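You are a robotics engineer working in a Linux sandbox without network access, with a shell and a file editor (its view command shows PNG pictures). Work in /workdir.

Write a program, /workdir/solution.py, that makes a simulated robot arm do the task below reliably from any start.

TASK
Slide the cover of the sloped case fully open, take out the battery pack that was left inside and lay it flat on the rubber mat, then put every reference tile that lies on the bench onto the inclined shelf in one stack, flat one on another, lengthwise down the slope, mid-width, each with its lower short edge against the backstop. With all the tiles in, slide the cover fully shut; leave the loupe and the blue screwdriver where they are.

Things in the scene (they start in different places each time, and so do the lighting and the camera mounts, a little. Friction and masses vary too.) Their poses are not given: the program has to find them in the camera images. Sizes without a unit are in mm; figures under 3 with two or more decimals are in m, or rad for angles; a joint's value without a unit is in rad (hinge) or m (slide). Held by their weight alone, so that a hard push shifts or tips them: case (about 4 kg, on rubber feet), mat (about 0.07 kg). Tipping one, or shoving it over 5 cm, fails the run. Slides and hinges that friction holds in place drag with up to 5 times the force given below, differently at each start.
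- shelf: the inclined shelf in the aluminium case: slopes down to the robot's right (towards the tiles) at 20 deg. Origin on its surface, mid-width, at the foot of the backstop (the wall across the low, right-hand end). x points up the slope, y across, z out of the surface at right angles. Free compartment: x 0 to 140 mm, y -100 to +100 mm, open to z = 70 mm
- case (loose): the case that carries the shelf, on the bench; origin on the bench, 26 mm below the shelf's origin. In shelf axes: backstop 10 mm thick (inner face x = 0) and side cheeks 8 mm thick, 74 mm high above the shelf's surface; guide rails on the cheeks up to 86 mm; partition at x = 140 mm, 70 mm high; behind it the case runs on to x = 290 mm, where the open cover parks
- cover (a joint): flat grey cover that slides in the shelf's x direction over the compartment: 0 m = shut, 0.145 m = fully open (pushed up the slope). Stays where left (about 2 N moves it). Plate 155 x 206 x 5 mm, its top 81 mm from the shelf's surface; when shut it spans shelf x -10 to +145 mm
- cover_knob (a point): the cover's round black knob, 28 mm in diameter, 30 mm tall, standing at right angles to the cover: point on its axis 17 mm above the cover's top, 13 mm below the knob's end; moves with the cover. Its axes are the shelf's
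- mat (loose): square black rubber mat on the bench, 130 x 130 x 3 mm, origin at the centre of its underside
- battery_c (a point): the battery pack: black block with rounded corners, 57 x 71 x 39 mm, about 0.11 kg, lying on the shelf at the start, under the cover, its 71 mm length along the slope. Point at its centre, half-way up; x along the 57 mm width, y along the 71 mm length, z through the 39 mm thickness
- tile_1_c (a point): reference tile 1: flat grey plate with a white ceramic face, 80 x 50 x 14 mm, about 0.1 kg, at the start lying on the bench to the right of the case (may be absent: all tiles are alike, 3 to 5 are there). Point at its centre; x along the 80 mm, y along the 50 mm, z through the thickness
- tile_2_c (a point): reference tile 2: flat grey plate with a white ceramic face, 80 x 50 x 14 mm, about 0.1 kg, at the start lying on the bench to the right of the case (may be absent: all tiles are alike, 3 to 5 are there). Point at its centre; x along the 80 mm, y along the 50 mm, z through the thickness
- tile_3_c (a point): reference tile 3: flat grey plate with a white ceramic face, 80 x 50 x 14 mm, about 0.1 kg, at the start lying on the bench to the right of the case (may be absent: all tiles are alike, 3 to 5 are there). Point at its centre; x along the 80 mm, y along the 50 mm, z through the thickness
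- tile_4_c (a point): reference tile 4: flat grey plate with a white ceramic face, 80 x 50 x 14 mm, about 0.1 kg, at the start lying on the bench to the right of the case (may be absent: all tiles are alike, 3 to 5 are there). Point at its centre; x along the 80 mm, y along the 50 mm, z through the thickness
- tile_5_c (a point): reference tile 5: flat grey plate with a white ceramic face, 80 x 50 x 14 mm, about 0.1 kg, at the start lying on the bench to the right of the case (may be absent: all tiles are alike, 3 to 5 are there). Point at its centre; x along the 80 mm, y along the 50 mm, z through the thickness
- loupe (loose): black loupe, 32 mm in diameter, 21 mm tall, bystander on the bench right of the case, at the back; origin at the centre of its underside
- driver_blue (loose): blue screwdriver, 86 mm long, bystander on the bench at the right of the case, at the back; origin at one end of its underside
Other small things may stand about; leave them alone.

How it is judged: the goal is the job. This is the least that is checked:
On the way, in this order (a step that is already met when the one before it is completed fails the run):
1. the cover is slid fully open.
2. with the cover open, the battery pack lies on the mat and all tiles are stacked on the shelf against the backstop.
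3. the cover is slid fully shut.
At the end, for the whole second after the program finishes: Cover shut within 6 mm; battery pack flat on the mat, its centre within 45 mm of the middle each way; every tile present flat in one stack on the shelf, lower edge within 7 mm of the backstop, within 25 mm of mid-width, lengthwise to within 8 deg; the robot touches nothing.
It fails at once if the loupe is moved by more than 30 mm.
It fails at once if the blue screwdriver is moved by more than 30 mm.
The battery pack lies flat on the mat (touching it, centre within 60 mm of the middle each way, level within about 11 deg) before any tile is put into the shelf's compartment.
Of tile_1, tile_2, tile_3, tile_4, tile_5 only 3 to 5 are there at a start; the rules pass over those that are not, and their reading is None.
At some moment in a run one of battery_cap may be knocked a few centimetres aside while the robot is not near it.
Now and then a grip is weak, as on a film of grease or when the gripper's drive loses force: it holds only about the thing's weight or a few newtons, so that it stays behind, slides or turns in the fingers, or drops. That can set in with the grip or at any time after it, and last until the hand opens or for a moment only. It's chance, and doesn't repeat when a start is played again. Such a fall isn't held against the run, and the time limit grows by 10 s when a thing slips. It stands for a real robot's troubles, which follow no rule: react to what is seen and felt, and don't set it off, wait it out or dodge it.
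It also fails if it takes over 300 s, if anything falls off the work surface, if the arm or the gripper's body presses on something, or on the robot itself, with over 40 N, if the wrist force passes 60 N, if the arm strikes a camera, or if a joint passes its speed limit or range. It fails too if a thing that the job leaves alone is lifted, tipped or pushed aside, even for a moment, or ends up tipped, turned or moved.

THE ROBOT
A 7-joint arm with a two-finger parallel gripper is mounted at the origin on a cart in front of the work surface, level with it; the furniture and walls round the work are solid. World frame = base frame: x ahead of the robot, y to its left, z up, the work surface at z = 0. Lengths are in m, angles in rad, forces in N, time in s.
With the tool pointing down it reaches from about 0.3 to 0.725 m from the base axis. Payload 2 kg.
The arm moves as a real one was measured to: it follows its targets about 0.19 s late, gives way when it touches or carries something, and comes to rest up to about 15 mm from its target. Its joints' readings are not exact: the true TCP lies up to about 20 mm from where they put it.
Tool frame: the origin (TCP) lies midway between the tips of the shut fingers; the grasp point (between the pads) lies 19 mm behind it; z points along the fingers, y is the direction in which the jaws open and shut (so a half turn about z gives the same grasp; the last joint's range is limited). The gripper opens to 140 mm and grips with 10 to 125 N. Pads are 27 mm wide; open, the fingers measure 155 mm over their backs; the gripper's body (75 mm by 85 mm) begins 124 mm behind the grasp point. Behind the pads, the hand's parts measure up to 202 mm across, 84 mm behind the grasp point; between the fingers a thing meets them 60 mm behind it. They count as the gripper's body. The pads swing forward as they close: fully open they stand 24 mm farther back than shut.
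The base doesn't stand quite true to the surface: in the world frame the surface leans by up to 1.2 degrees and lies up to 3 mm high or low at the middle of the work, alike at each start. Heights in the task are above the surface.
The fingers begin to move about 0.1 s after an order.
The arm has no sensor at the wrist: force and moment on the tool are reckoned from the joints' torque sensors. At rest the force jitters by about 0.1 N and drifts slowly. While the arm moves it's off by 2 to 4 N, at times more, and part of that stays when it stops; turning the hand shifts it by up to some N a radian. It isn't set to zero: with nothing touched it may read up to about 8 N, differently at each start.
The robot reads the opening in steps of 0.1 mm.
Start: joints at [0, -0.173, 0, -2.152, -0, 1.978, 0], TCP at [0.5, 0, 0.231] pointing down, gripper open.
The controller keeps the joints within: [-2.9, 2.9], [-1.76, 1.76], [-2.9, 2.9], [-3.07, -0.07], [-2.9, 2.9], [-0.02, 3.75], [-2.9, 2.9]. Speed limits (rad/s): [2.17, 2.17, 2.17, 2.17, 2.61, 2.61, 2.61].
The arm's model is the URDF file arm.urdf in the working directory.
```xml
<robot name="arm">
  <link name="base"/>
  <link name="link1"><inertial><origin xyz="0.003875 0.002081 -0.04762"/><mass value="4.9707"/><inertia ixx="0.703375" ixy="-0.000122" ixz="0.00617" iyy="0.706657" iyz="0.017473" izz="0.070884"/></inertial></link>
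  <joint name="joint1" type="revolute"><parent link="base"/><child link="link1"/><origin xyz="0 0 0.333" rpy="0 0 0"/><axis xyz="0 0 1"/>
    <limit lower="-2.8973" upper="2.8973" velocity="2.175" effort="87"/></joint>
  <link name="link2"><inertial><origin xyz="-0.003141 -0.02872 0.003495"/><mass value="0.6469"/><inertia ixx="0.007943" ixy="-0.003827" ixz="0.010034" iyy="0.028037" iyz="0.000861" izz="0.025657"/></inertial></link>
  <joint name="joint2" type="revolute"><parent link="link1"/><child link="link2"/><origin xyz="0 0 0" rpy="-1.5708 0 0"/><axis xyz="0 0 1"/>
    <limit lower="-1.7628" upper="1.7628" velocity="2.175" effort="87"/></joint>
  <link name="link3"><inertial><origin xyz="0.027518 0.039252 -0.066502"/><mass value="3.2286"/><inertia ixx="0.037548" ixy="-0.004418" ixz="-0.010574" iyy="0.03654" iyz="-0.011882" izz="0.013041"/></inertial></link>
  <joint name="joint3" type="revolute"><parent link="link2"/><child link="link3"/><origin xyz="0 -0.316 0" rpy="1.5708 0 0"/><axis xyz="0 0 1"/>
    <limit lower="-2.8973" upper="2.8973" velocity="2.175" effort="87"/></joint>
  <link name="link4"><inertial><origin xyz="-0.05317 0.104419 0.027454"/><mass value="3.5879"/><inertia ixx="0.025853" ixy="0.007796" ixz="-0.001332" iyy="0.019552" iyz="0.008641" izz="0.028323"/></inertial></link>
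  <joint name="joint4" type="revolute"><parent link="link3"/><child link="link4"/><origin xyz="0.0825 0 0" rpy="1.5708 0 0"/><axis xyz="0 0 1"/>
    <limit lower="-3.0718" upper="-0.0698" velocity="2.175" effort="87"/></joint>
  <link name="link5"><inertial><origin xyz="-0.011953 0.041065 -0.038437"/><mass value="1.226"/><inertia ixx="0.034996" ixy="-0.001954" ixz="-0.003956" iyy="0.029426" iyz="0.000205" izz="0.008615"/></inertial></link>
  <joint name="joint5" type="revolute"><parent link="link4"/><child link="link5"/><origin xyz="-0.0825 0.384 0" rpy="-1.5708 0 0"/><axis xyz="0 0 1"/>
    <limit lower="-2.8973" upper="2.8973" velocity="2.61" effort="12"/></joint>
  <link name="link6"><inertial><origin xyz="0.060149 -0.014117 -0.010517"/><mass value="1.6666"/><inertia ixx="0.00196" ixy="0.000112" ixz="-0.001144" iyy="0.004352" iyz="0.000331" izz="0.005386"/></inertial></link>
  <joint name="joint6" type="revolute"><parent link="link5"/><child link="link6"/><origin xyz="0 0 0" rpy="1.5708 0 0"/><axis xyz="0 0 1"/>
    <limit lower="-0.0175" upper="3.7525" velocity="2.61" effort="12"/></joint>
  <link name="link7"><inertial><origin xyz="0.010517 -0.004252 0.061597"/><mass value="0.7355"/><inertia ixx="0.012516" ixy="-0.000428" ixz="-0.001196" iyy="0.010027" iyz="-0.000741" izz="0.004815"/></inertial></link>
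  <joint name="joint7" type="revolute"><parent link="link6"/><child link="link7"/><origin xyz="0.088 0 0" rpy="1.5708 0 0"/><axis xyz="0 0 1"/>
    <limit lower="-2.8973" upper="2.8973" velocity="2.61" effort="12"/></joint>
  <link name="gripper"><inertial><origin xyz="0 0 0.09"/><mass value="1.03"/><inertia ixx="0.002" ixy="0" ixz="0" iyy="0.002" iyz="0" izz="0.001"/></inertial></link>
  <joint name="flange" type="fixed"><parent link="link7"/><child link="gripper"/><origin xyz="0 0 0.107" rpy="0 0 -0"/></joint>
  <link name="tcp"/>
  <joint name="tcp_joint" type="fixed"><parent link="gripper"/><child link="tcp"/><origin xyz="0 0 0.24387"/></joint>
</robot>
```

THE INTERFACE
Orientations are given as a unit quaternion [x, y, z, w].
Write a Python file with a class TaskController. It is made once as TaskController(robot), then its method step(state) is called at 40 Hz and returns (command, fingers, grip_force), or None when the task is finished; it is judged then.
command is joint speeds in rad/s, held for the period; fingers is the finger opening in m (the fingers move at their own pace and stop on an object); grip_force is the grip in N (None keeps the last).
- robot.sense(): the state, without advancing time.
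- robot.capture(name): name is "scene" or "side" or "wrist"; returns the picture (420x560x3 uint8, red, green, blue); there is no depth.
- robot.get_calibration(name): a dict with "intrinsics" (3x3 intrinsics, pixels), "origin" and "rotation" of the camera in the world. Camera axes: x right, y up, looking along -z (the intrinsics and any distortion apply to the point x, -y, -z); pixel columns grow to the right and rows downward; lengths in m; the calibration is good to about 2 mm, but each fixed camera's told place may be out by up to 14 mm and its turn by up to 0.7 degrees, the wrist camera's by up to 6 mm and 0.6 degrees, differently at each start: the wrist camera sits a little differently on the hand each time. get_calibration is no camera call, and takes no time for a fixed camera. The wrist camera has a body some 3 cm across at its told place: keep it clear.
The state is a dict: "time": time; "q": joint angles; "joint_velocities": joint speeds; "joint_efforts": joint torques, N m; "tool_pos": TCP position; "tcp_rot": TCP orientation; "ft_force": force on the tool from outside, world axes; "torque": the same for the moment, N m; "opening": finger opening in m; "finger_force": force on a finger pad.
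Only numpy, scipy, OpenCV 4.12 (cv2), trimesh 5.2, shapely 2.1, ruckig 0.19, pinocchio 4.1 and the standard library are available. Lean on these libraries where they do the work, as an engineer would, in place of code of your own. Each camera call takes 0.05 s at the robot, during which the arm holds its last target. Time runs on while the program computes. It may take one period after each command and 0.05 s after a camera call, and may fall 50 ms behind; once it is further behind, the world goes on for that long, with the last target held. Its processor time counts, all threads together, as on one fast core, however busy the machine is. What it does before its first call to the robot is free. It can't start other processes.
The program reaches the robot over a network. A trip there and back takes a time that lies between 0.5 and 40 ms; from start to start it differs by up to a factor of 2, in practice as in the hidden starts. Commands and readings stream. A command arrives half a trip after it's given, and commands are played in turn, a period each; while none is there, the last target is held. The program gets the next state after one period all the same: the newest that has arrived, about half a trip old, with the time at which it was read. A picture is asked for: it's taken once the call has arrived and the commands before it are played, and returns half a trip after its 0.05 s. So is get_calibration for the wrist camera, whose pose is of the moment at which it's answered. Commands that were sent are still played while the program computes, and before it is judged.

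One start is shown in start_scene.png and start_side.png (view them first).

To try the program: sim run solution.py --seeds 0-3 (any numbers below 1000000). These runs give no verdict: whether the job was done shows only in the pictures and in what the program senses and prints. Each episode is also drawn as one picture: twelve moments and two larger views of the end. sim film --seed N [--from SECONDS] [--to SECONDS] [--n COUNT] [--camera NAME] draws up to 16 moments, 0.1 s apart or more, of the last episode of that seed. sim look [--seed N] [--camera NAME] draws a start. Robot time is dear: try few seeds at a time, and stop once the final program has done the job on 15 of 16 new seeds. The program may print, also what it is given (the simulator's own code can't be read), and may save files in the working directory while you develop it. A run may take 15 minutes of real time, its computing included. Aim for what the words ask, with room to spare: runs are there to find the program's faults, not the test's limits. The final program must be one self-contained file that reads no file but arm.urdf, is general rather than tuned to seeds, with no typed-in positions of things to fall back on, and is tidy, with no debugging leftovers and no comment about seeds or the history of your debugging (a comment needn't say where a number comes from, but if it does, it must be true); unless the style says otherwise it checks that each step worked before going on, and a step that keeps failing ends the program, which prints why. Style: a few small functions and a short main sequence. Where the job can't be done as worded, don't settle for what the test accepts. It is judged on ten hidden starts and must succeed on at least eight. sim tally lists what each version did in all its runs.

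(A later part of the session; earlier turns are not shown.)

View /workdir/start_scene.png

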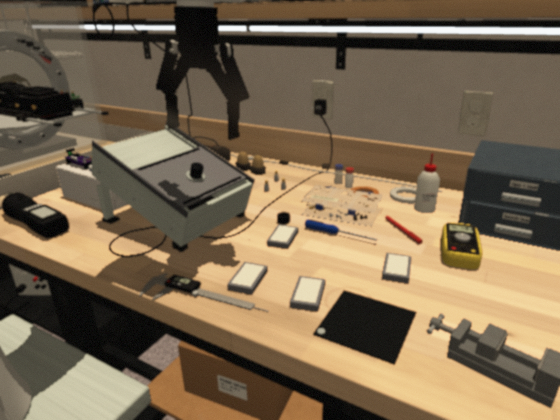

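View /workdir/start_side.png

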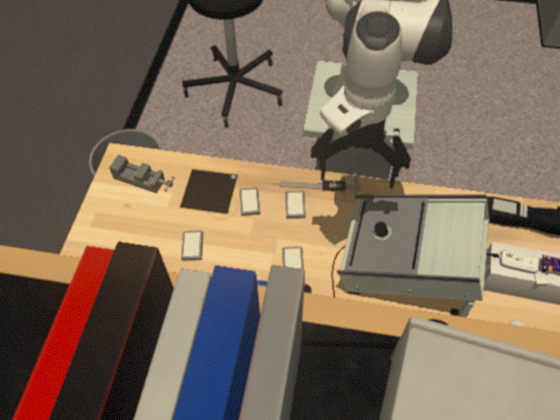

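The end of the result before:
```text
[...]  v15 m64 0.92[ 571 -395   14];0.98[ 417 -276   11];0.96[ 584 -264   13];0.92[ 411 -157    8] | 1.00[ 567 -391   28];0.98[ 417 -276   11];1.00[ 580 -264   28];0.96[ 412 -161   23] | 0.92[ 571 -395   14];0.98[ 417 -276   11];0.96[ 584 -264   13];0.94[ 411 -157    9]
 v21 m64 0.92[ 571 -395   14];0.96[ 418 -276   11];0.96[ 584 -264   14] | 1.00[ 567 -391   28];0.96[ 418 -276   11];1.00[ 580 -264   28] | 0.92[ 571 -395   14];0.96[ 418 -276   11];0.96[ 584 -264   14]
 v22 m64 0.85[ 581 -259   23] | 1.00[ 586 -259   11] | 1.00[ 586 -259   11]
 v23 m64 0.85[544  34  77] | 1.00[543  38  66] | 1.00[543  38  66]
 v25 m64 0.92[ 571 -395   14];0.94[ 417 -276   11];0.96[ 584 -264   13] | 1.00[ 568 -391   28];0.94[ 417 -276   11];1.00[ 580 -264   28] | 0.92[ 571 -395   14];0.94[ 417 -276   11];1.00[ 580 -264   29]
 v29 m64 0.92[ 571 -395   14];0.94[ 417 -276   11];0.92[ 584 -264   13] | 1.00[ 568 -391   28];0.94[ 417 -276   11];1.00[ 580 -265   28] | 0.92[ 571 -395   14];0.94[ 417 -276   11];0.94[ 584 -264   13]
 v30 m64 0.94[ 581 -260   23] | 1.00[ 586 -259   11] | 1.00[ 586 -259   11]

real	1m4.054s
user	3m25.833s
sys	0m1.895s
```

```bash
cd /workdir; cp sol2.py solution.py; python - <<'E'
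import pickle
from solution import *
for f,l in ((206072,(4,5,6)),(206718,(4,)),(206765,(4,)),(207660,(4,)),(183752,(4,)),(183310,(4,)),(195154,(4,10))):
  R=pickle.load(open(f'd/r{f}.pk','rb'))
  for i in l:
    p,K,c,t,fs=R['views'][i]; V=View([p[1][...,None]],K,c); T=fs[-1][1][0][1]
    print(f,i,cv2.getRectSubPix(V.grey,(21,21),V.project(np.array([[(0,0,.039)]*3]),T)[0][0]).mean(),np.median(V.grey))
s=open('solution.py').read()
def rep(a,b):
    global s
    assert a in s,a
    s=s.replace(a,b)
rep('''            if all(norm(gap(tile, other)[:2]) > 0.045 for other in seen):''','''            wanted = model is TILE_EDGES and turns is flat or stacked + len(loose) < total
            if wanted and all(norm(gap(tile, other)[:2]) > 0.045 for other in seen):''')
rep("arm.move(arm.hand @ pose(z=-0.005))","arm.move(arm.hand @ pose(z=-0.0045))")
open('solution.py','w').write(s)
E
cat solution.py hooks.py > dev.py; sim run dev.py --seeds 103,107,108,109 | grep -vE 'A tile lies [01]\.|battery lies . mm'
```

```text
206072 4 52.288242 125.25
206072 5 113.25604 129.375
206072 6 115.43427 131.25
206718 4 33.747337 126.0
206765 4 44.744385 126.4375
207660 4 23.075129 105.3125
183752 4 38.16231 114.0
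183310 4 19.583733 136.375
195154 4 26.902243 109.8125
195154 10 4.0006156 120.34375
seed 103: ran (143.93 s, 14.84 s of it while the program computed)
  peaks (forces smoothed over 0.04 s; joint_speed as a share of its limit): {'wrist_N': 14.53, 'joint_speed': 0.5}
  printed:
    The cover is 14.3 mm open.
    The cover is 145.2 mm open.
    Tiles stacked: 0; to go: 3.
    The battery lies 90 mm from the mat's middle.
    Tiles stacked: 1; to go: 2.
    Tiles stacked: 2; to go: 1.
    Tiles stacked: 3; to go: 0.
    The cover is 145.2 mm open.
    The cover is 0.1 mm open.
    Finished.
    d/r211203.pk
seed 107: ran (197.84 s, 20.35 s of it while the program computed)
  peaks (forces smoothed over 0.04 s; joint_speed as a share of its limit): {'wrist_N': 13.68, 'joint_speed': 0.51}
  printed:
    The cover is 3.5 mm open.
    The cover is 144.9 mm open.
    The battery lies 45 mm from the mat's middle.
    Tiles stacked: 0; to go: 5.
    Tiles stacked: 1; to go: 4.
    Tiles stacked: 2; to go: 3.
    Tiles stacked: 3; to go: 2.
    Tiles stacked: 4; to go: 1.
    Tiles stacked: 5; to go: 0.
    The cover is 145.2 mm open.
    The cover is 0.3 mm open.
    Finished.
    d/r211639.pk
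seed 108: ran (188.57 s, 19.96 s of it while the program computed)
  peaks (forces smoothed over 0.04 s; joint_speed as a share of its limit): {'wrist_N': 16.02, 'joint_speed': 0.51}
  printed:
    The cover is 8.8 mm open.
    The cover is 145.0 mm open.
    Tiles stacked: 0; to go: 4.
    The grip failed.
    The battery lies 38 mm from the mat's middle.
    Tiles stacked: 0; to go: 4.
    Tiles stacked: 1; to go: 3.
    Tiles stacked: 2; to go: 2.
    Tiles stacked: 3; to go: 1.
    Tiles stacked: 4; to go: 0.
    The cover is 145.1 mm open.
    The cover is 0.3 mm open.
    Finished.
    d/r211617.pk
seed 109: ran (184.87 s, 19.4 s of it while the program computed)
  peaks (forces smoothed over 0.04 s; joint_speed as a share of its limit): {'wrist_N': 12.87, 'joint_speed': 0.51}
  printed:
    The cover is 10.2 mm open.
    The cover is 144.9 mm open.
    Tiles stacked: 0; to go: 5.
    Tiles stacked: 1; to go: 4.
    Tiles stacked: 2; to go: 3.
    Tiles stacked: 3; to go: 2.
    Tiles stacked: 4; to go: 1.
    Tiles stacked: 5; to go: 0.
    The cover is 145.3 mm open.
    The cover is -0.3 mm open.
    Finished.
    d/r211511.pk
seed 103 drawn, picture: /workdir/pics/film_26_103.png
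seed 107 drawn, picture: /workdir/pics/film_26_107.png
seed 108 drawn, picture: /workdir/pics/film_26_108.png
seed 109 drawn, picture: /workdir/pics/film_26_109.png
4 run
```

```bash
cd /workdir; python - <<'E'
s=open('solution.py').read()
def rep(a,b):
    global s
    assert a in s,a
    s=s.replace(a,b)
rep("< 0.4 * np.median","< 0.5 * np.median")
rep("stacked = height\n","stacked = min(height, len(levels))\n")
rep("wanted = model is TILE_EDGES and turns is flat or","wanted = (model is TILE_EDGES and turns is flat) or")
rep("@ DOWN  # the slope","@ DOWN  # along, across the slope")
open('solution.py','w').write(s)
import pickle,glob,collections,cv2
from solution import *
from viz import fmt
d=collections.defaultdict(list)
for f in glob.glob('d/r21*'):
    R=pickle.load(open(f,'rb'))
    for e in R['ev']:
        w=e.split()
        if len(w)>4 and w[3].startswith('find'): d[w[2],w[3]].append(float(w[4]))
        if w[1].startswith('touch'): d[w[1],w[2]].append(0)
for k,v in d.items(): print(k,len(v),min(v))
p,K,c,t,fs=R['views'][0]; m,r,a,k=fs[0]
for i in range(6,29,2): print([(round(s,2).item(),fmt(T)) for s,T in View([cv2.imread(f'pics/look_{i}.png')],K,c).find(m,*a,**k)])
E
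awk 'length>100' solution.py; sed -n '408,700p' solution.py
```

```text
('get_bearings', 'find84') 4 0.56
('get_bearings', 'find38') 4 1.0
('get_bearings', 'find64') 4 1.0
('measure_case', 'find84') 16 0.77
('measure_case', 'find68') 16 0.75
('touch12', 'False') 8 0
('touch20', 'False') 8 0
('touch7', 'True') 25 0
('battery_in', 'find98') 33 0.64
('touch8', 'False') 42 0
('touch6', 'True') 25 0
('battery_in', 'find64') 1 0.88
('stack_tiles', 'find152') 22 0.43
('find_battery', 'find64') 29 0.78
('count_tiles', 'find64') 62 0.88
('pick_tile', 'find64') 18 0.9
('tile_in_hand', 'find64') 34 0.79
('touch5', 'True') 17 0
[(0.75, array([544.7,   8.8,  40.1,  -1.3, -20. ,  84.6]))]
[(0.52, array([559.6,  27.7,  43.5,  -1.7, -20.2,  85.5]))]
[(0.58, array([550.6,  24.8,  38.8,  -1. , -19.8,  87.3]))]
[(0.64, array([549.9,  18.1,  48.4,  -1.8, -19.7,  88.9]))]
[(0.67, array([552.1,  40.2,  47.8,  -1.1, -20. ,  87.5]))]
[(0.71, array([543.5,  31. ,  41.7,  -1.1, -20.2,  94.2]))]
[(0.64, array([556. ,   4.7,  41.7,  -1.2, -19.6,  94.2]))]
[(0.61, array([560.8,  18.1,  37. ,  -1.6, -19.3,  93.7]))]
[(0.7, array([542.4,  31.7,  44. ,  -1.2, -20.2,  83.9]))]
[(0.69, array([539.3,  43.2,  48.9,  -1.2, -19.8,  85.7]))]
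[(0.64, array([556.8,  45.5,  48.9,  -0.8, -20. ,  87. ]))]
[(0.61, array([558.1,  13.5,  44. ,  -1.2, -19.4,  95.4]))]

def slide_cover(arm, shelf, end):
    """Push the cover by its knob against the stop at `end`; returns the shelf's pose."""
    for attempt in attempts("slide the cover to its stop", 5):
        shelf, slide = yield from measure_case(arm, shelf)
        print(f"The cover is {slide * 1000:.1f} mm open.")
        if abs(slide - end) < 0.003:
            return shelf
        knob = shelf @ pose(KNOB_X + slide, 0, COVER_TOP + 0.008) @ JAWS_ALONG
        way = np.sign(end - slide) * shelf[:3, 0]
        arm.opening = 0.06
        yield from arm.move(knob @ pose(z=-0.04))
        yield from arm.move(knob, speed=0.08, touch=12)
        if (yield from arm.grip(0)) > 0.015:
            yield from arm.feel(way, abs(end - slide), force=20, speed=0.07)
            yield from arm.feel(way, 0.04, force=7 + attempt)
        yield from arm.grip(0.06)
        yield from arm.move(arm.hand @ pose(z=-0.04))


def astride(thing, surface):
    """A thing's height above a surface, and the hand on that surface with its jaws across it."""
    T = inv(surface) @ thing
    yaw = yaw_of(T, near=-45 - yaw_of(surface, near=45))  # within the last joint's range
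    return T[2, 3], surface @ pose(*T[:2, 3], yaw=yaw) @ DOWN


def holds(arm, width):
    return abs(arm.state["opening"] - width) < 0.008


def seize(arm, width):
    """Shut the fingers and lift a little; True if something of that width came along."""
    yield from arm.grip(0)
    if holds(arm, width):
        yield from arm.move(arm.hand @ pose(z=-0.035))
    if holds(arm, width):
        return True
    print("The grip failed.")
    yield from let_go(arm, width)
    return False


def let_go(arm, width):
    yield from arm.grip(width + PLAY)
    yield from arm.move(raised(arm.hand))


def lay_down(arm, shelf, spot, width):
    """Carry what is held to a spot on the bench, lower it until it touches and let go."""
    over_shelf = (inv(shelf) @ arm.hand)[0, 3] > 0
    way_out = (raised(arm.hand), before_backstop(shelf)) if over_shelf else ()
    yield from arm.move(*way_out, spot @ pose(z=0.055) @ DOWN)
    if arm.state["opening"] > 0.01:
        yield from arm.feel(-spot[:3, 2], 0.065, speed=0.03)
    else:
        print("Dropped on the way.")
    yield from let_go(arm, width)


def drag(arm, top, shift):
    """Press the shut fingertips on a thing at the hand pose `top` and slide it along."""
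    arm.opening = 0
    yield from arm.move(raised(top))
    if not (yield from arm.move(top @ pose(z=-0.012), speed=0.07, touch=8)):
        yield from arm.feel(top[:3, 2], 0.025)
    pressed = arm.hand @ pose(z=0.005)
    yield from arm.move(pressed, pose(*shift) @ pressed, speed=0.04, touch=15)
    yield from arm.move(raised(arm.hand))


def carry_battery(arm, shelf, battery, surface, mat, endwise):
    """One try at laying the battery on the mat, gripped high enough to clear tiles beside it."""
    width = BATTERY[0] if endwise else BATTERY[1]
    hand = astride(battery @ pose(yaw=90 * endwise), surface)[1]
    arm.opening = width + PLAY
    yield from arm.move(hand @ pose(z=-0.095))
    if (yield from arm.move(hand @ pose(z=-0.018), speed=0.06, touch=8)):
        print("Something is in the fingers' way.")
        yield from let_go(arm, width)
    elif (yield from seize(arm, width)):
        yield from lay_down(arm, shelf, mat, width)


def battery_in(view, plane, span, on_mat=False):
    """The battery's pose, or None. If its slots do not show, its outline alone has to do."""
    outline = (BATTERY_OUTLINE, (0.06, 0.06), 0.6) if on_mat else (BATTERY_OUTLINE, span, 0.8)
    for model, area, least in ((BATTERY_EDGES, span, 0.5), outline):
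        for _, T in view.find(model, plane, area, yaws(0, 354, 6), least, tries=20, height=0.001):
            if model is BATTERY_EDGES or view.is_black(T, BATTERY[2]):
                return T
    return None


def unload_battery(arm, shelf, mat):
    for _ in attempts("take the battery out", 6):
        view = yield from arm.look(over_compartment(shelf), shots=8)
        battery = battery_in(view, shelf @ pose(0.07), SHELF_SPAN)
        if battery is None:
            return
        T = inv(shelf) @ battery
        x, y = T[:2, 3]
        if abs(y) < 0.046:
            yield from carry_battery(arm, shelf, battery, shelf, mat, abs(yaw_of(T)) > 45)
        else:  # no room for a finger by the cheek
            top = shelf @ pose(x, 0.8 * y, BATTERY[2]) @ JAWS_ACROSS
            yield from drag(arm, top, -y * shelf[:3, 1])


def find_battery(arm, shelf, mat, aside):
    """Poses of the battery, sought from the mat back along the way it came, and of the mat."""
    arm.opening = 0.14
    for part in (0, 0.2, 0.45, 0.7):
        spot = pose(*(mat[:2, 3] + part * gap(mat, shelf)[:2]), mat[2, 3] + MAT[2] / 2)
        view = yield from arm.look(spot @ pose(0.085, aside, 0.13) @ DOWN, shots=8)
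        if part == 0:
            mat = best(view.find(MAT_EDGES, mat, (0.04, 0.04), yaws(-15, 15, 3), 0.5), "the mat")
            view.erase(mat, MAT)
        battery = battery_in(view, spot, (0.12, 0.12), on_mat=part == 0)
        if battery is not None:
            return battery, mat
    raise Failure("cannot see the battery")


def keep_battery_on_mat(arm, shelf, bench, mat):
    """See that the battery lies wholly on the mat; put it back if it does not."""
    for attempt in attempts("lay the battery on the mat", 5):
        battery, mat = yield from find_battery(arm, shelf, mat, aside=-0.015 * attempt)
        offset = abs((inv(mat) @ battery)[:2, 3]).max()
        print(f"The battery lies {offset * 1000:.0f} mm from the mat's middle.")
        if offset < 0.028:
            return
        along, across = abs((inv(battery) @ mat)[:2, 3])  # keep the fingers off its far side
        yield from carry_battery(arm, shelf, battery, bench, mat, (across > along) != attempt % 2)


def stack_height(shelf, tile):
    """Number of tiles in the stack if this one lies properly on top of it, else 0."""
    T = inv(shelf) @ tile
    x, y, z = T[:3, 3] - (TILE[0] / 2, 0, 0)
    print(f"A tile lies {x * 1000:.1f} mm from the backstop, {y * 1000:.1f} mm from mid-width, "
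          f"{z * 1000:.0f} mm up, turned {yaw_of(T):.1f} deg.")
    in_place = abs(x) < 0.004 and abs(y) < 0.01 and abs(yaw_of(T)) < 4 and tilt_of(T) < 6
    return round(z / TILE[2]) + 1 if in_place else 0


def count_tiles(inside, outside, shelf, bench, stacked, total):
    """The number of tiles stacked, and (model, pose, surface) of the others, nearest first."""
    levels = [shelf @ pose(0.07, 0, level * TILE[2]) for level in range(stacked + 1)]
    flat = yaws(-90, 82, 8)
    leaning = [turn @ pose(**{axis: angle}) for turn in flat
               for axis in ("roll", "pitch") for angle in (-25, 25)]
    seen, loose = [], []
    for model, turns, tilt, least in ((TILE_EDGES, flat, 0.05, 0.64),
                                      (PLATE_EDGES, flat, 0.05, 0.78),
                                      (TILE_EDGES, leaning, 0.3, 0.64)):
        found = [(*f, shelf) for plane in levels
                 for f in inside.find(model, plane, SHELF_SPAN, turns, least, tilt=tilt)]
        found += [(*f, bench)
                  for f in outside.find(model, bench, BENCH_SPAN, turns, 0.8, 40, tilt=tilt)]
        for _, tile, surface in sorted(found, key=lambda f: -f[0]):
            wanted = (model is TILE_EDGES and turns is flat) or stacked + len(loose) < total
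            if wanted and all(norm(gap(tile, other)[:2]) > 0.045 for other in seen):
                seen.append(tile)
                if surface is shelf and (height := stack_height(shelf, tile)):
                    stacked = min(height, len(levels))
                else:
                    loose.append((model, tile, surface))
        if stacked + len(loose) >= total:  # else one fell face down, or against something
            break
    print(f"Tiles stacked: {stacked}; to go: {len(loose)}.")
    return stacked, sorted(loose, key=lambda t: (t[2] is bench, norm(gap(t[1], shelf)[:2])))


def pick_tile(arm, model, tile, surface):
    """Grip a tile with the fingertips just clear of what it lies on; True if it is lifted."""
    arm.opening = TILE[1] + PLAY
    view = yield from arm.look(astride(tile, surface)[1] @ pose(z=-0.095))
    found = view.find(model, tile, (0.016, 0.016), yaws(-6, 6, 6), 0.6, tilt=0.05)
    if not found:
        print("No tile there on a closer look.")
        return False
    height, hand = astride(found[0][1], surface)
    touched = yield from arm.move(hand @ pose(z=-max(height, 0.006)), speed=0.07, touch=8)
    if not touched and (height < 0.009 or tilt_of(surface) < SLOPE / 2):  # not on the stack
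        touched = yield from arm.feel(-surface[:3, 2], 0.025)
    if touched:
        yield from arm.move(arm.hand @ pose(z=-0.0045))
    return (yield from seize(arm, TILE[1]))


def tile_in_hand(arm, model, *goals):
    """Move, then see the held tile's offset from the fingertips; None unless it is held level."""
    view = yield from arm.look(*goals)
    found = view.find(model, arm.hand @ DOWN, (0.028, 0), [pose()], 0.5, tilt=0.2)
    if found and holds(arm, TILE[1]):
        held = inv(arm.hand @ DOWN) @ found[0][1]
        if tilt_of(held) < 10 and abs(held[0, 3]) < 0.015:
            return held[:3, 3]
    print("The tile slipped.")
    return None


def place_tile(arm, model, shelf, level, via):
    """Lay the held tile against the backstop on top of `level` others; False if it slips first."""
    near = shelf @ pose(TILE[0] / 2 + 0.01, 0, level * TILE[2] + 0.006) @ JAWS_ACROSS
    above = pose(z=0.095 - level * TILE[2]) @ near
    if (yield from tile_in_hand(arm, model)) is None:
        return False
    held = yield from tile_in_hand(arm, model, via, above)
    if held is None:
        return False
    if (yield from arm.move(near @ pose(-held[0], 0, held[2]), speed=0.07, touch=8)):
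        yield from arm.move(arm.hand @ pose(z=-0.004))
    yield from arm.feel(-shelf[:3, 0], 0.024, force=5)
    yield from arm.feel(shelf[:3, :3] @ (-0.3, 0, -0.95), 0.02, force=7)
    return True


def move_tile(arm, model, tile, surface, shelf, level, free_spot):
    """One try at stacking a tile; one that shifts in the fingers is laid down for a new grip."""
    if (yield from pick_tile(arm, model, tile, surface)):
        via = raised(arm.hand) if surface is shelf else before_backstop(shelf)
        if (yield from place_tile(arm, model, shelf, level, via)) or arm.state["opening"] < 0.01:
            yield from let_go(arm, TILE[1])
        else:
            yield from lay_down(arm, shelf, free_spot, TILE[1])


def stack_tiles(arm, case, bench, mat):
    stacked, total, free_spot = 0, 0, None
    for _ in attempts("stack the tiles", 11):
        inside = yield from arm.look(over_compartment(case), shots=4)
        shelf = best(inside.find(case_edges(COVER_TRAVEL), case, (0.012, 0.012), [pose()], 0.25,
                                 tilt=0.003), "the open case")
        yield from keep_battery_on_mat(arm, shelf, bench, mat)
        outside = yield from arm.look(over_bench(bench), shots=2)
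        stacked, loose = count_tiles(inside, outside, shelf, bench, stacked, total)
        if not loose:
            if stacked < max(total, 3):
                raise Failure("cannot see all the tiles")
            return
        if not total:
            total, free_spot = len(loose), astride(loose[0][1], bench)[1] @ DOWN
        yield from move_tile(arm, *loose[0], shelf, stacked, free_spot)


def main(arm):
    shelf, bench, mat = yield from get_bearings(arm)
    shelf = yield from slide_cover(arm, shelf, COVER_TRAVEL)
    yield from unload_battery(arm, shelf, mat)
    yield from stack_tiles(arm, shelf, bench, mat)
    yield from slide_cover(arm, shelf, 0)
    yield from keep_battery_on_mat(arm, shelf, bench, mat)


class TaskController:
    def __init__(self, robot):
        self.arm = Arm(robot)
        self.job = main(self.arm)

    def step(self, state):
        self.arm.update(state)
        try:
            return next(self.job), self.arm.opening, GRIP_FORCE
        except StopIteration:
            print("Finished.")
        except Failure as why:
            print(f"Stopped: {why}.")
        return None
```

```bash
cd /workdir; sim run solution.py --seeds 201-204 > F1.log; sim run solution.py --seeds 205-208 > F2.log; cat F1.log F2.log | grep -vE 'A tile lies [01]\.|battery lies . mm|is 14[45]'
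```

```text
seed 201: ran (144.37 s, 14.32 s of it while the program computed)
  peaks (forces smoothed over 0.04 s; joint_speed as a share of its limit): {'wrist_N': 13.98, 'joint_speed': 0.51}
  printed:
    The cover is 18.0 mm open.
    Tiles stacked: 0; to go: 3.
    The battery lies 84 mm from the mat's middle.
    Tiles stacked: 1; to go: 2.
    Tiles stacked: 2; to go: 1.
    Tiles stacked: 3; to go: 0.
    The cover is -0.3 mm open.
    Finished.
seed 202: ran (175.73 s, 17.53 s of it while the program computed)
  peaks (forces smoothed over 0.04 s; joint_speed as a share of its limit): {'wrist_N': 14.55, 'joint_speed': 0.5}
  printed:
    The cover is 4.0 mm open.
    The grip failed.
    The battery lies 55 mm from the mat's middle.
    Tiles stacked: 0; to go: 4.
    Tiles stacked: 1; to go: 3.
    Tiles stacked: 2; to go: 2.
    Tiles stacked: 3; to go: 1.
    Tiles stacked: 4; to go: 0.
    The cover is -0.4 mm open.
    Finished.
seed 203: ran (197.88 s, 19.14 s of it while the program computed)
  peaks (forces smoothed over 0.04 s; joint_speed as a share of its limit): {'wrist_N': 12.34, 'joint_speed': 0.5}
  printed:
    The cover is 14.6 mm open.
    The battery lies 46 mm from the mat's middle.
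    Tiles stacked: 0; to go: 5.
    Tiles stacked: 1; to go: 4.
    Tiles stacked: 2; to go: 3.
    Tiles stacked: 3; to go: 2.
    Tiles stacked: 4; to go: 1.
    Tiles stacked: 5; to go: 0.
    The cover is 0.8 mm open.
    Finished.
seed 204: ran (195.64 s, 19.32 s of it while the program computed)
  peaks (forces smoothed over 0.04 s; joint_speed as a share of its limit): {'wrist_N': 15.46, 'joint_speed': 0.51}
  printed:
    The cover is 19.6 mm open.
    The grip failed.
    Tiles stacked: 0; to go: 4.
    The tile slipped.
    The battery lies 78 mm from the mat's middle.
    Tiles stacked: 0; to go: 4.
    Tiles stacked: 1; to go: 3.
    Tiles stacked: 2; to go: 2.
    Tiles stacked: 3; to go: 1.
    Tiles stacked: 4; to go: 0.
    The cover is 0.1 mm open.
    Finished.
seed 201 drawn, picture: /workdir/pics/film_30_201.png
seed 202 drawn, picture: /workdir/pics/film_30_202.png
seed 203 drawn, picture: /workdir/pics/film_30_203.png
seed 204 drawn, picture: /workdir/pics/film_30_204.png
4 run
seed 205: ran (142.91 s, 14.71 s of it while the program computed)
  peaks (forces smoothed over 0.04 s; joint_speed as a share of its limit): {'wrist_N': 11.48, 'joint_speed': 0.5}
  printed:
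    The cover is 0.4 mm open.
    Tiles stacked: 0; to go: 3.
    The battery lies 59 mm from the mat's middle.
    Tiles stacked: 1; to go: 2.
    Tiles stacked: 2; to go: 1.
    Tiles stacked: 3; to go: 0.
    The cover is 0.2 mm open.
    Finished.
seed 206: ran (178.63 s, 17.92 s of it while the program computed)
  peaks (forces smoothed over 0.04 s; joint_speed as a share of its limit): {'wrist_N': 15.06, 'joint_speed': 0.5}
  printed:
    The cover is 12.6 mm open.
    The grip failed.
    Tiles stacked: 0; to go: 4.
    The battery lies 71 mm from the mat's middle.
    Tiles stacked: 1; to go: 3.
    Tiles stacked: 2; to go: 2.
    Tiles stacked: 3; to go: 1.
    Tiles stacked: 4; to go: 0.
    The cover is 0.1 mm open.
    Finished.
seed 207: ran (157.47 s, 15.89 s of it while the program computed)
  peaks (forces smoothed over 0.04 s; joint_speed as a share of its limit): {'wrist_N': 15.4, 'joint_speed': 0.5}
  printed:
    The cover is 13.7 mm open.
    Tiles stacked: 0; to go: 4.
    A tile lies 2.3 mm from the backstop, 1.4 mm from mid-width, -3 mm up, turned -0.1 deg.
    Tiles stacked: 1; to go: 3.
    Tiles stacked: 2; to go: 2.
    Tiles stacked: 3; to go: 1.
    Tiles stacked: 4; to go: 0.
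    The cover is 0.1 mm open.
    Finished.
seed 208: ran (155.97 s, 15.65 s of it while the program computed)
  peaks (forces smoothed over 0.04 s; joint_speed as a share of its limit): {'wrist_N': 12.94, 'joint_speed': 0.51}
  printed:
    The cover is 5.4 mm open.
    Tiles stacked: 0; to go: 3.
    The battery lies 69 mm from the mat's middle.
    The grip failed.
    The battery lies 70 mm from the mat's middle.
    Tiles stacked: 1; to go: 2.
    Tiles stacked: 2; to go: 1.
    Tiles stacked: 3; to go: 0.
    The cover is 0.2 mm open.
    Finished.
seed 205 drawn, picture: /workdir/pics/film_34_205.png
seed 206 drawn, picture: /workdir/pics/film_34_206.png
seed 207 drawn, picture: /workdir/pics/film_34_207.png
seed 208 drawn, picture: /workdir/pics/film_34_208.png
4 run
```

```bash
cd /workdir; sim film --seed 202 --from 20.6 --to 22.8 --n 12 --camera wrist;  sim film --seed 206 --from 20.6 --to 22.8 --n 12 --camera wrist; python - <<'E'
import pickle,glob
for f in sorted(glob.glob('d/r2*')):
    R=pickle.load(open(f,'rb')); L=[s for s,q,o in R['log'] if 19<s['time']<28 and o==0]
    print(f,[(round(s['opening']*1000,1),round(s['finger_force'])) for s in L[16::28]])
E
cp $(ls -t pics/*|sed -n 2p) a.png; cp $(ls -t pics/*|head -1) b.png
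```

View /workdir/a.png

View /workdir/b.png

```text
picture: /workdir/pics/part_0_202.png
picture: /workdir/pics/part_1_206.png
d/r200488.pk [(0.0, 0), (0.0, 0), (0.0, 0), (0.0, 0), (0.0, 2), (0.0, 2), (-0.0, 0), (-0.0, 0), (-0.0, 0)]
d/r201275.pk [(52.7, 40), (52.7, 40), (52.7, 40), (52.7, 40), (52.7, 40), (52.7, 40), (52.7, 40), (52.7, 40)]
d/r206072.pk [(52.7, 40), (52.7, 40), (52.7, 40), (52.7, 40), (52.7, 40), (52.7, 40), (52.7, 40), (52.7, 40)]
d/r206718.pk [(52.7, 40), (52.7, 40), (52.7, 40), (52.7, 40), (52.7, 40), (52.7, 40), (52.7, 40), (52.7, 40)]
d/r206765.pk [(52.5, 40), (52.5, 39), (52.5, 40), (52.5, 40), (52.5, 40), (52.5, 40), (52.5, 40), (52.5, 40)]
d/r207660.pk [(52.4, 39), (52.4, 39), (52.4, 39), (52.4, 39), (52.4, 39), (52.4, 39), (52.4, 39), (52.4, 39)]
d/r211203.pk [(52.7, 40), (52.7, 40), (52.7, 40), (52.7, 40), (52.7, 40), (52.7, 40), (52.7, 40), (52.7, 40)]
d/r211511.pk [(52.8, 40), (52.8, 40), (52.8, 40), (52.8, 40), (52.8, 40), (52.8, 40), (52.8, 40), (52.8, 40)]
d/r211617.pk [(52.7, 40), (52.7, 40), (52.7, 40), (52.7, 40), (52.7, 40), (52.7, 40), (52.7, 40), (52.7, 40)]
d/r211639.pk [(52.4, 40), (52.4, 39), (52.4, 40), (52.4, 40), (52.4, 40), (52.4, 40), (52.4, 40), (52.4, 40)]
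```

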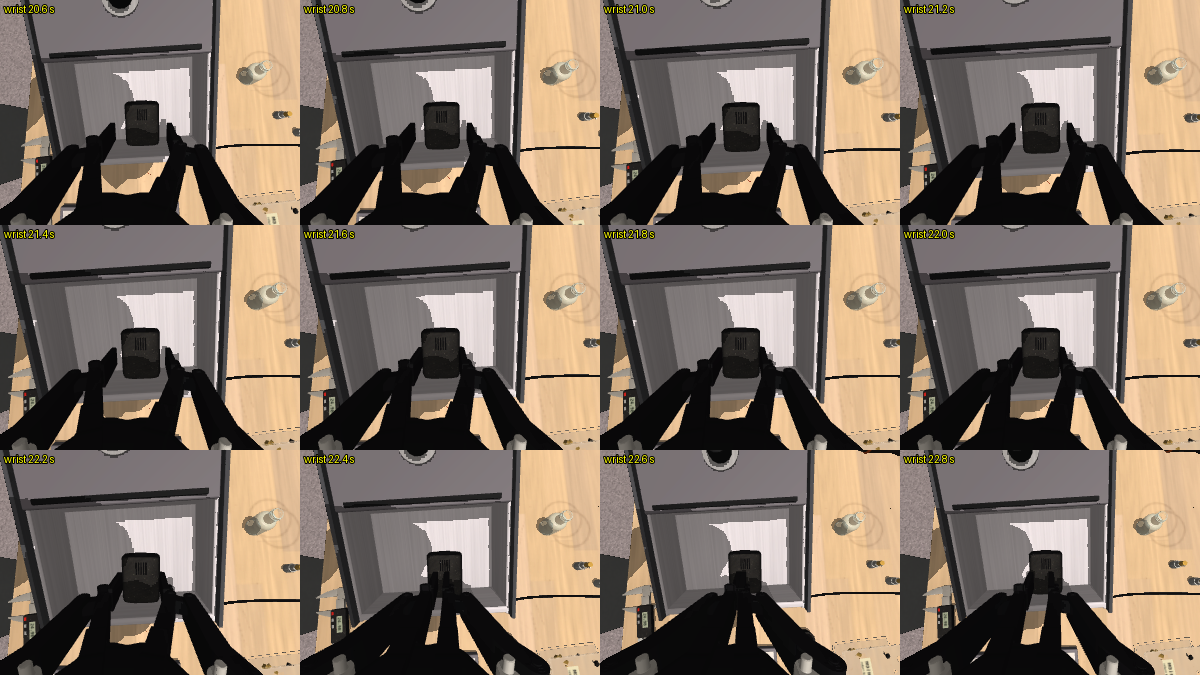

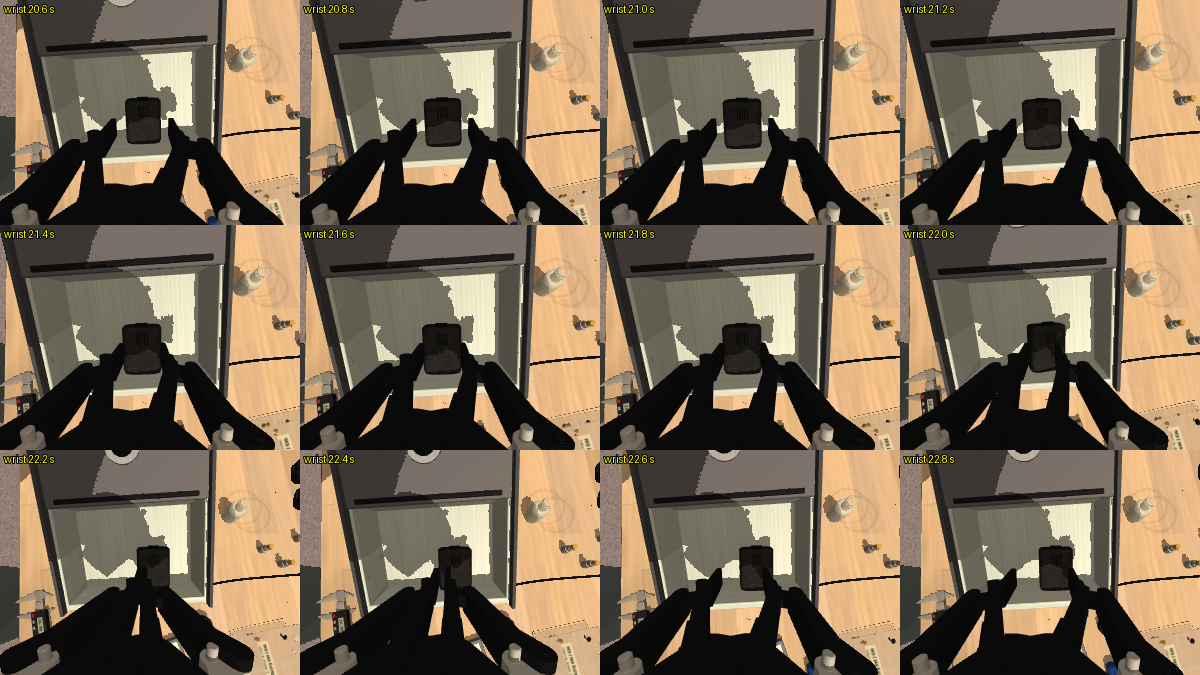

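```bash
cd /workdir; sim run solution.py --seeds 209-212 > F3.log; sim run solution.py --seeds 213-216 > F4.log; cat F3.log F4.log | grep -vE 'A tile lies [01]\.|battery lies . mm|is 14[45]'
```

```text
seed 209: ran (185.37 s, 19.21 s of it while the program computed)
  peaks (forces smoothed over 0.04 s; joint_speed as a share of its limit): {'wrist_N': 15.4, 'joint_speed': 0.5}
  printed:
    The cover is 1.4 mm open.
    Tiles stacked: 0; to go: 5.
    Tiles stacked: 1; to go: 4.
    Tiles stacked: 2; to go: 3.
    Tiles stacked: 3; to go: 2.
    Tiles stacked: 4; to go: 1.
    Tiles stacked: 5; to go: 0.
    The cover is -0.7 mm open.
    Finished.
seed 210: ran (198.13 s, 20.31 s of it while the program computed)
  peaks (forces smoothed over 0.04 s; joint_speed as a share of its limit): {'wrist_N': 14.19, 'joint_speed': 0.51}
  printed:
    The cover is 16.3 mm open.
    The battery lies 47 mm from the mat's middle.
    Tiles stacked: 0; to go: 5.
    Tiles stacked: 1; to go: 4.
    Tiles stacked: 2; to go: 3.
    Tiles stacked: 3; to go: 2.
    Tiles stacked: 4; to go: 1.
    Tiles stacked: 5; to go: 0.
    The cover is -0.4 mm open.
    Finished.
seed 211: ran (174.49 s, 17.53 s of it while the program computed)
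  peaks (forces smoothed over 0.04 s; joint_speed as a share of its limit): {'wrist_N': 12.59, 'joint_speed': 0.5}
  printed:
    The cover is 2.2 mm open.
    The grip failed.
    The battery lies 45 mm from the mat's middle.
    Tiles stacked: 0; to go: 4.
    Tiles stacked: 1; to go: 3.
    Tiles stacked: 2; to go: 2.
    Tiles stacked: 3; to go: 1.
    Tiles stacked: 4; to go: 0.
    The cover is 0.2 mm open.
    Finished.
seed 212: ran (182.09 s, 19.21 s of it while the program computed)
  peaks (forces smoothed over 0.04 s; joint_speed as a share of its limit): {'wrist_N': 16.24, 'joint_speed': 0.5}
  printed:
    The cover is 4.7 mm open.
    Tiles stacked: 0; to go: 5.
    Tiles stacked: 1; to go: 4.
    Tiles stacked: 2; to go: 3.
    Tiles stacked: 3; to go: 2.
    Tiles stacked: 4; to go: 1.
    Tiles stacked: 5; to go: 0.
    The cover is -0.1 mm open.
    Finished.
seed 209 drawn, picture: /workdir/pics/film_38_209.png
seed 210 drawn, picture: /workdir/pics/film_38_210.png
seed 211 drawn, picture: /workdir/pics/film_38_211.png
seed 212 drawn, picture: /workdir/pics/film_38_212.png
4 run
seed 213: ran (160.17 s, 16.55 s of it while the program computed)
  peaks (forces smoothed over 0.04 s; joint_speed as a share of its limit): {'wrist_N': 15.08, 'joint_speed': 0.5}
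  printed:
    The cover is 4.8 mm open.
    Tiles stacked: 0; to go: 4.
    Tiles stacked: 1; to go: 3.
    Tiles stacked: 2; to go: 2.
    Tiles stacked: 3; to go: 1.
    Tiles stacked: 4; to go: 0.
    The cover is 0.1 mm open.
    Finished.
seed 214: ran (195.31 s, 20.22 s of it while the program computed)
  peaks (forces smoothed over 0.04 s; joint_speed as a share of its limit): {'wrist_N': 16.13, 'joint_speed': 0.49}
  printed:
    The cover is 8.5 mm open.
    The battery lies 56 mm from the mat's middle.
    Tiles stacked: 0; to go: 5.
    Tiles stacked: 1; to go: 4.
    Tiles stacked: 2; to go: 3.
    Tiles stacked: 3; to go: 2.
    Tiles stacked: 4; to go: 1.
    Tiles stacked: 5; to go: 0.
    The cover is 0.2 mm open.
    Finished.
seed 215: ran (144.1 s, 14.95 s of it while the program computed)
  peaks (forces smoothed over 0.04 s; joint_speed as a share of its limit): {'wrist_N': 17.37, 'joint_speed': 0.51}
  printed:
    The cover is 17.8 mm open.
    Tiles stacked: 0; to go: 3.
    The battery lies 70 mm from the mat's middle.
    Tiles stacked: 1; to go: 2.
    Tiles stacked: 2; to go: 1.
    Tiles stacked: 3; to go: 0.
    The cover is -0.0 mm open.
    Finished.
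seed 216: ran (147.4 s, 15.04 s of it while the program computed)
  peaks (forces smoothed over 0.04 s; joint_speed as a share of its limit): {'wrist_N': 13.32, 'joint_speed': 0.51}
  printed:
    The cover is 0.2 mm open.
    The battery lies 47 mm from the mat's middle.
    Tiles stacked: 0; to go: 3.
    Tiles stacked: 1; to go: 2.
    Tiles stacked: 2; to go: 1.
    Tiles stacked: 3; to go: 0.
    The cover is -0.1 mm open.
    Finished.
seed 213 drawn, picture: /workdir/pics/film_42_213.png
seed 214 drawn, picture: /workdir/pics/film_42_214.png
seed 215 drawn, picture: /workdir/pics/film_42_215.png
seed 216 drawn, picture: /workdir/pics/film_42_216.png
4 run
```

```bash
cd /workdir; python - <<'E'
import glob,cv2,re,numpy as np
from viz import mont
ims=[]
for s in range(201,217):
    im=cv2.imread(glob.glob(f'pics/film_*_{s}.png')[0]); t=np.hstack([im[:225,:300],im[450:675,600:1200]]); cv2.putText(t,str(s),(250,20),0,.6,(0,255,255),2); ims.append(t)
mont('a.png',ims,2)
L=''.join(open(f'F{i}.log').read() for i in (1,2,3,4))
a=np.array(re.findall(r'lies (\S+) mm from the backstop, (\S+) mm from mid-width, \S+ mm up, turned (\S+)',L),float); print(len(a),abs(a).max(0))
print(re.findall(r'lies (\d+) mm from the mat.*\n *Finished',L))
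E
sim tally; grep -nE 'fmt|pickle|seed' solution.py
```

View /workdir/a.png

```text
64 [2.3 2.  0.9]
['2', '2', '6', '4', '3', '1', '2', '6', '2', '4', '1', '2', '1', '5', '1', '5']
versions 1-1: 1 runs
version 2, dev.py: 1 runs, on seeds 1; peak wrist force 18 N, highest fall 0 mm, largest shift of a thing to be left alone 0 mm
version 3, dev.py: 2 runs, on seeds 10-11; peak wrist force 7 N, highest fall 0 mm, largest shift of a thing to be left alone 0 mm
version 4, dev.py: 2 runs, on seeds 10-11; peak wrist force 19 N, highest fall 0 mm, largest shift of a thing to be left alone 0 mm
version 5, dev.py: 4 runs, on seeds 2,5,10,14; peak wrist force 17 N, highest fall 26 mm, largest shift of a thing to be left alone 0 mm
version 6, devB.py: 1 runs, on seeds 7; peak wrist force 13 N, highest fall 38 mm, largest shift of a thing to be left alone 0 mm
version 7, devA.py: 1 runs, on seeds 3; peak wrist force 14 N, highest fall 78 mm, largest shift of a thing to be left alone 0 mm
version 8, devB.py: 1 runs, on seeds 7; peak wrist force 14 N, highest fall 67 mm, largest shift of a thing to be left alone 0 mm
version 9, devA.py: 1 runs, on seeds 4; peak wrist force 14 N, highest fall 23 mm, largest shift of a thing to be left alone 0 mm
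version 10, solution.py: 4 runs, on seeds 101-104; peak wrist force 14 N, highest fall 0 mm, largest shift of a thing to be left alone 0 mm
version 11, dev.py: 4 runs, on seeds 103,105-107; peak wrist force 14 N, highest fall 0 mm, largest shift of a thing to be left alone 0 mm
version 12, dev.py: 4 runs, on seeds 103,107-109; peak wrist force 16 N, highest fall 0 mm, largest shift of a thing to be left alone 0 mm
version 13, solution.py as it stands: 16 runs, on seeds 201-216; peak wrist force 17 N, highest fall 37 mm, largest shift of a thing to be left alone 0 mm
```

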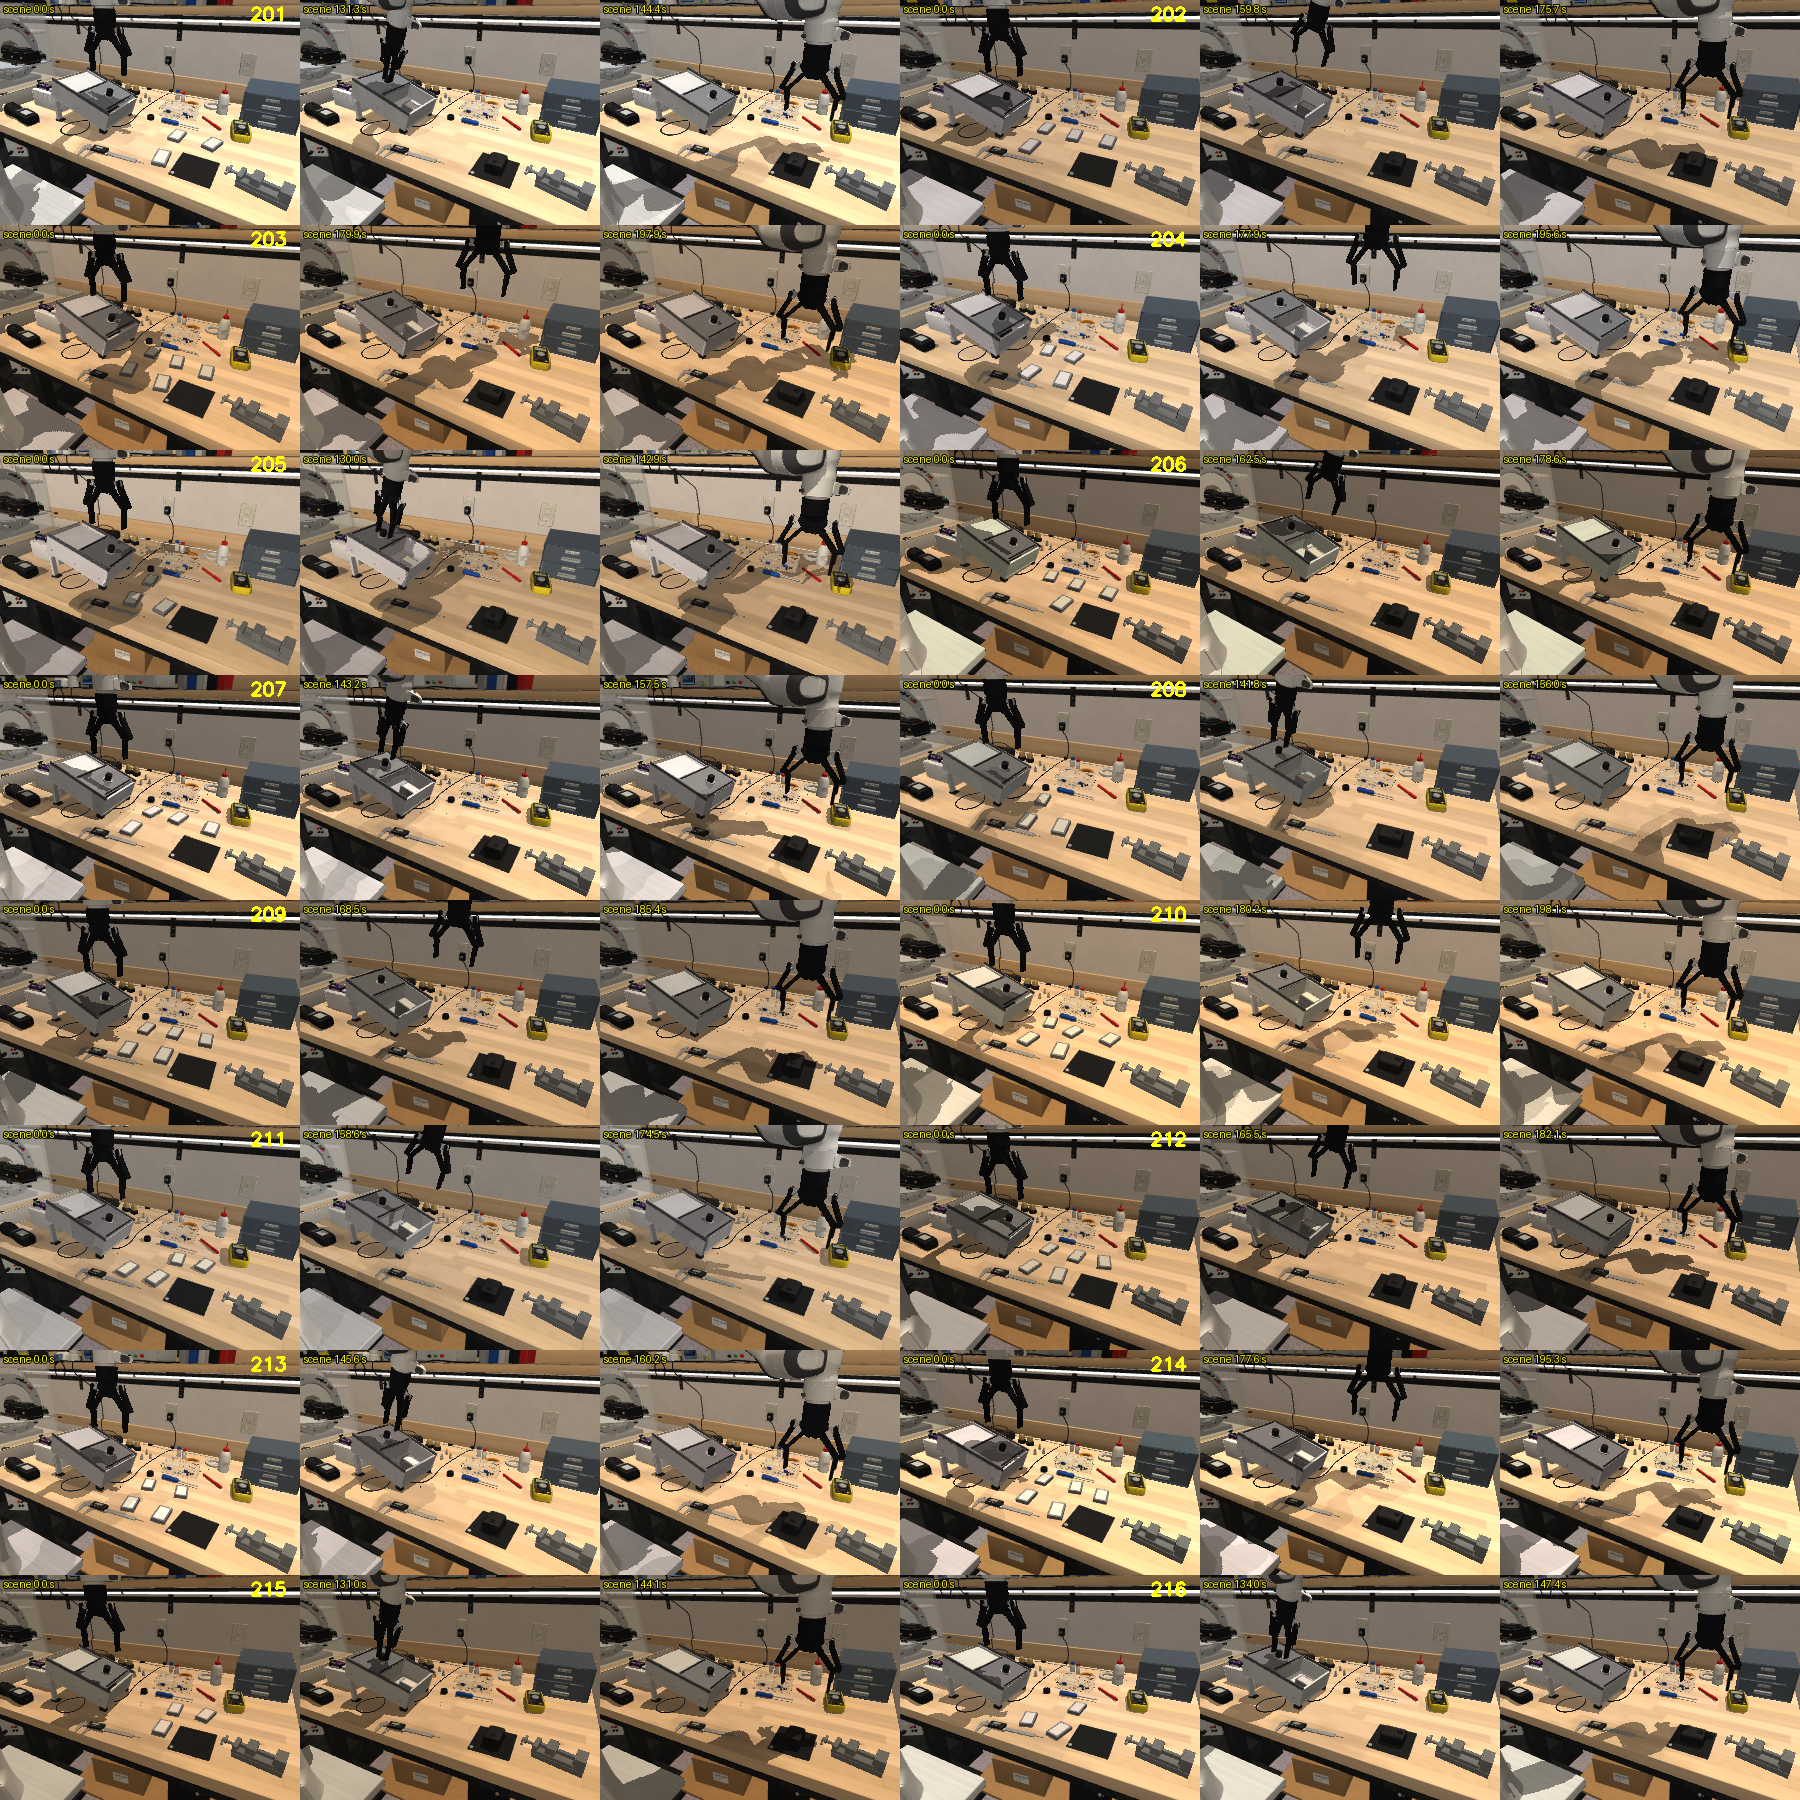

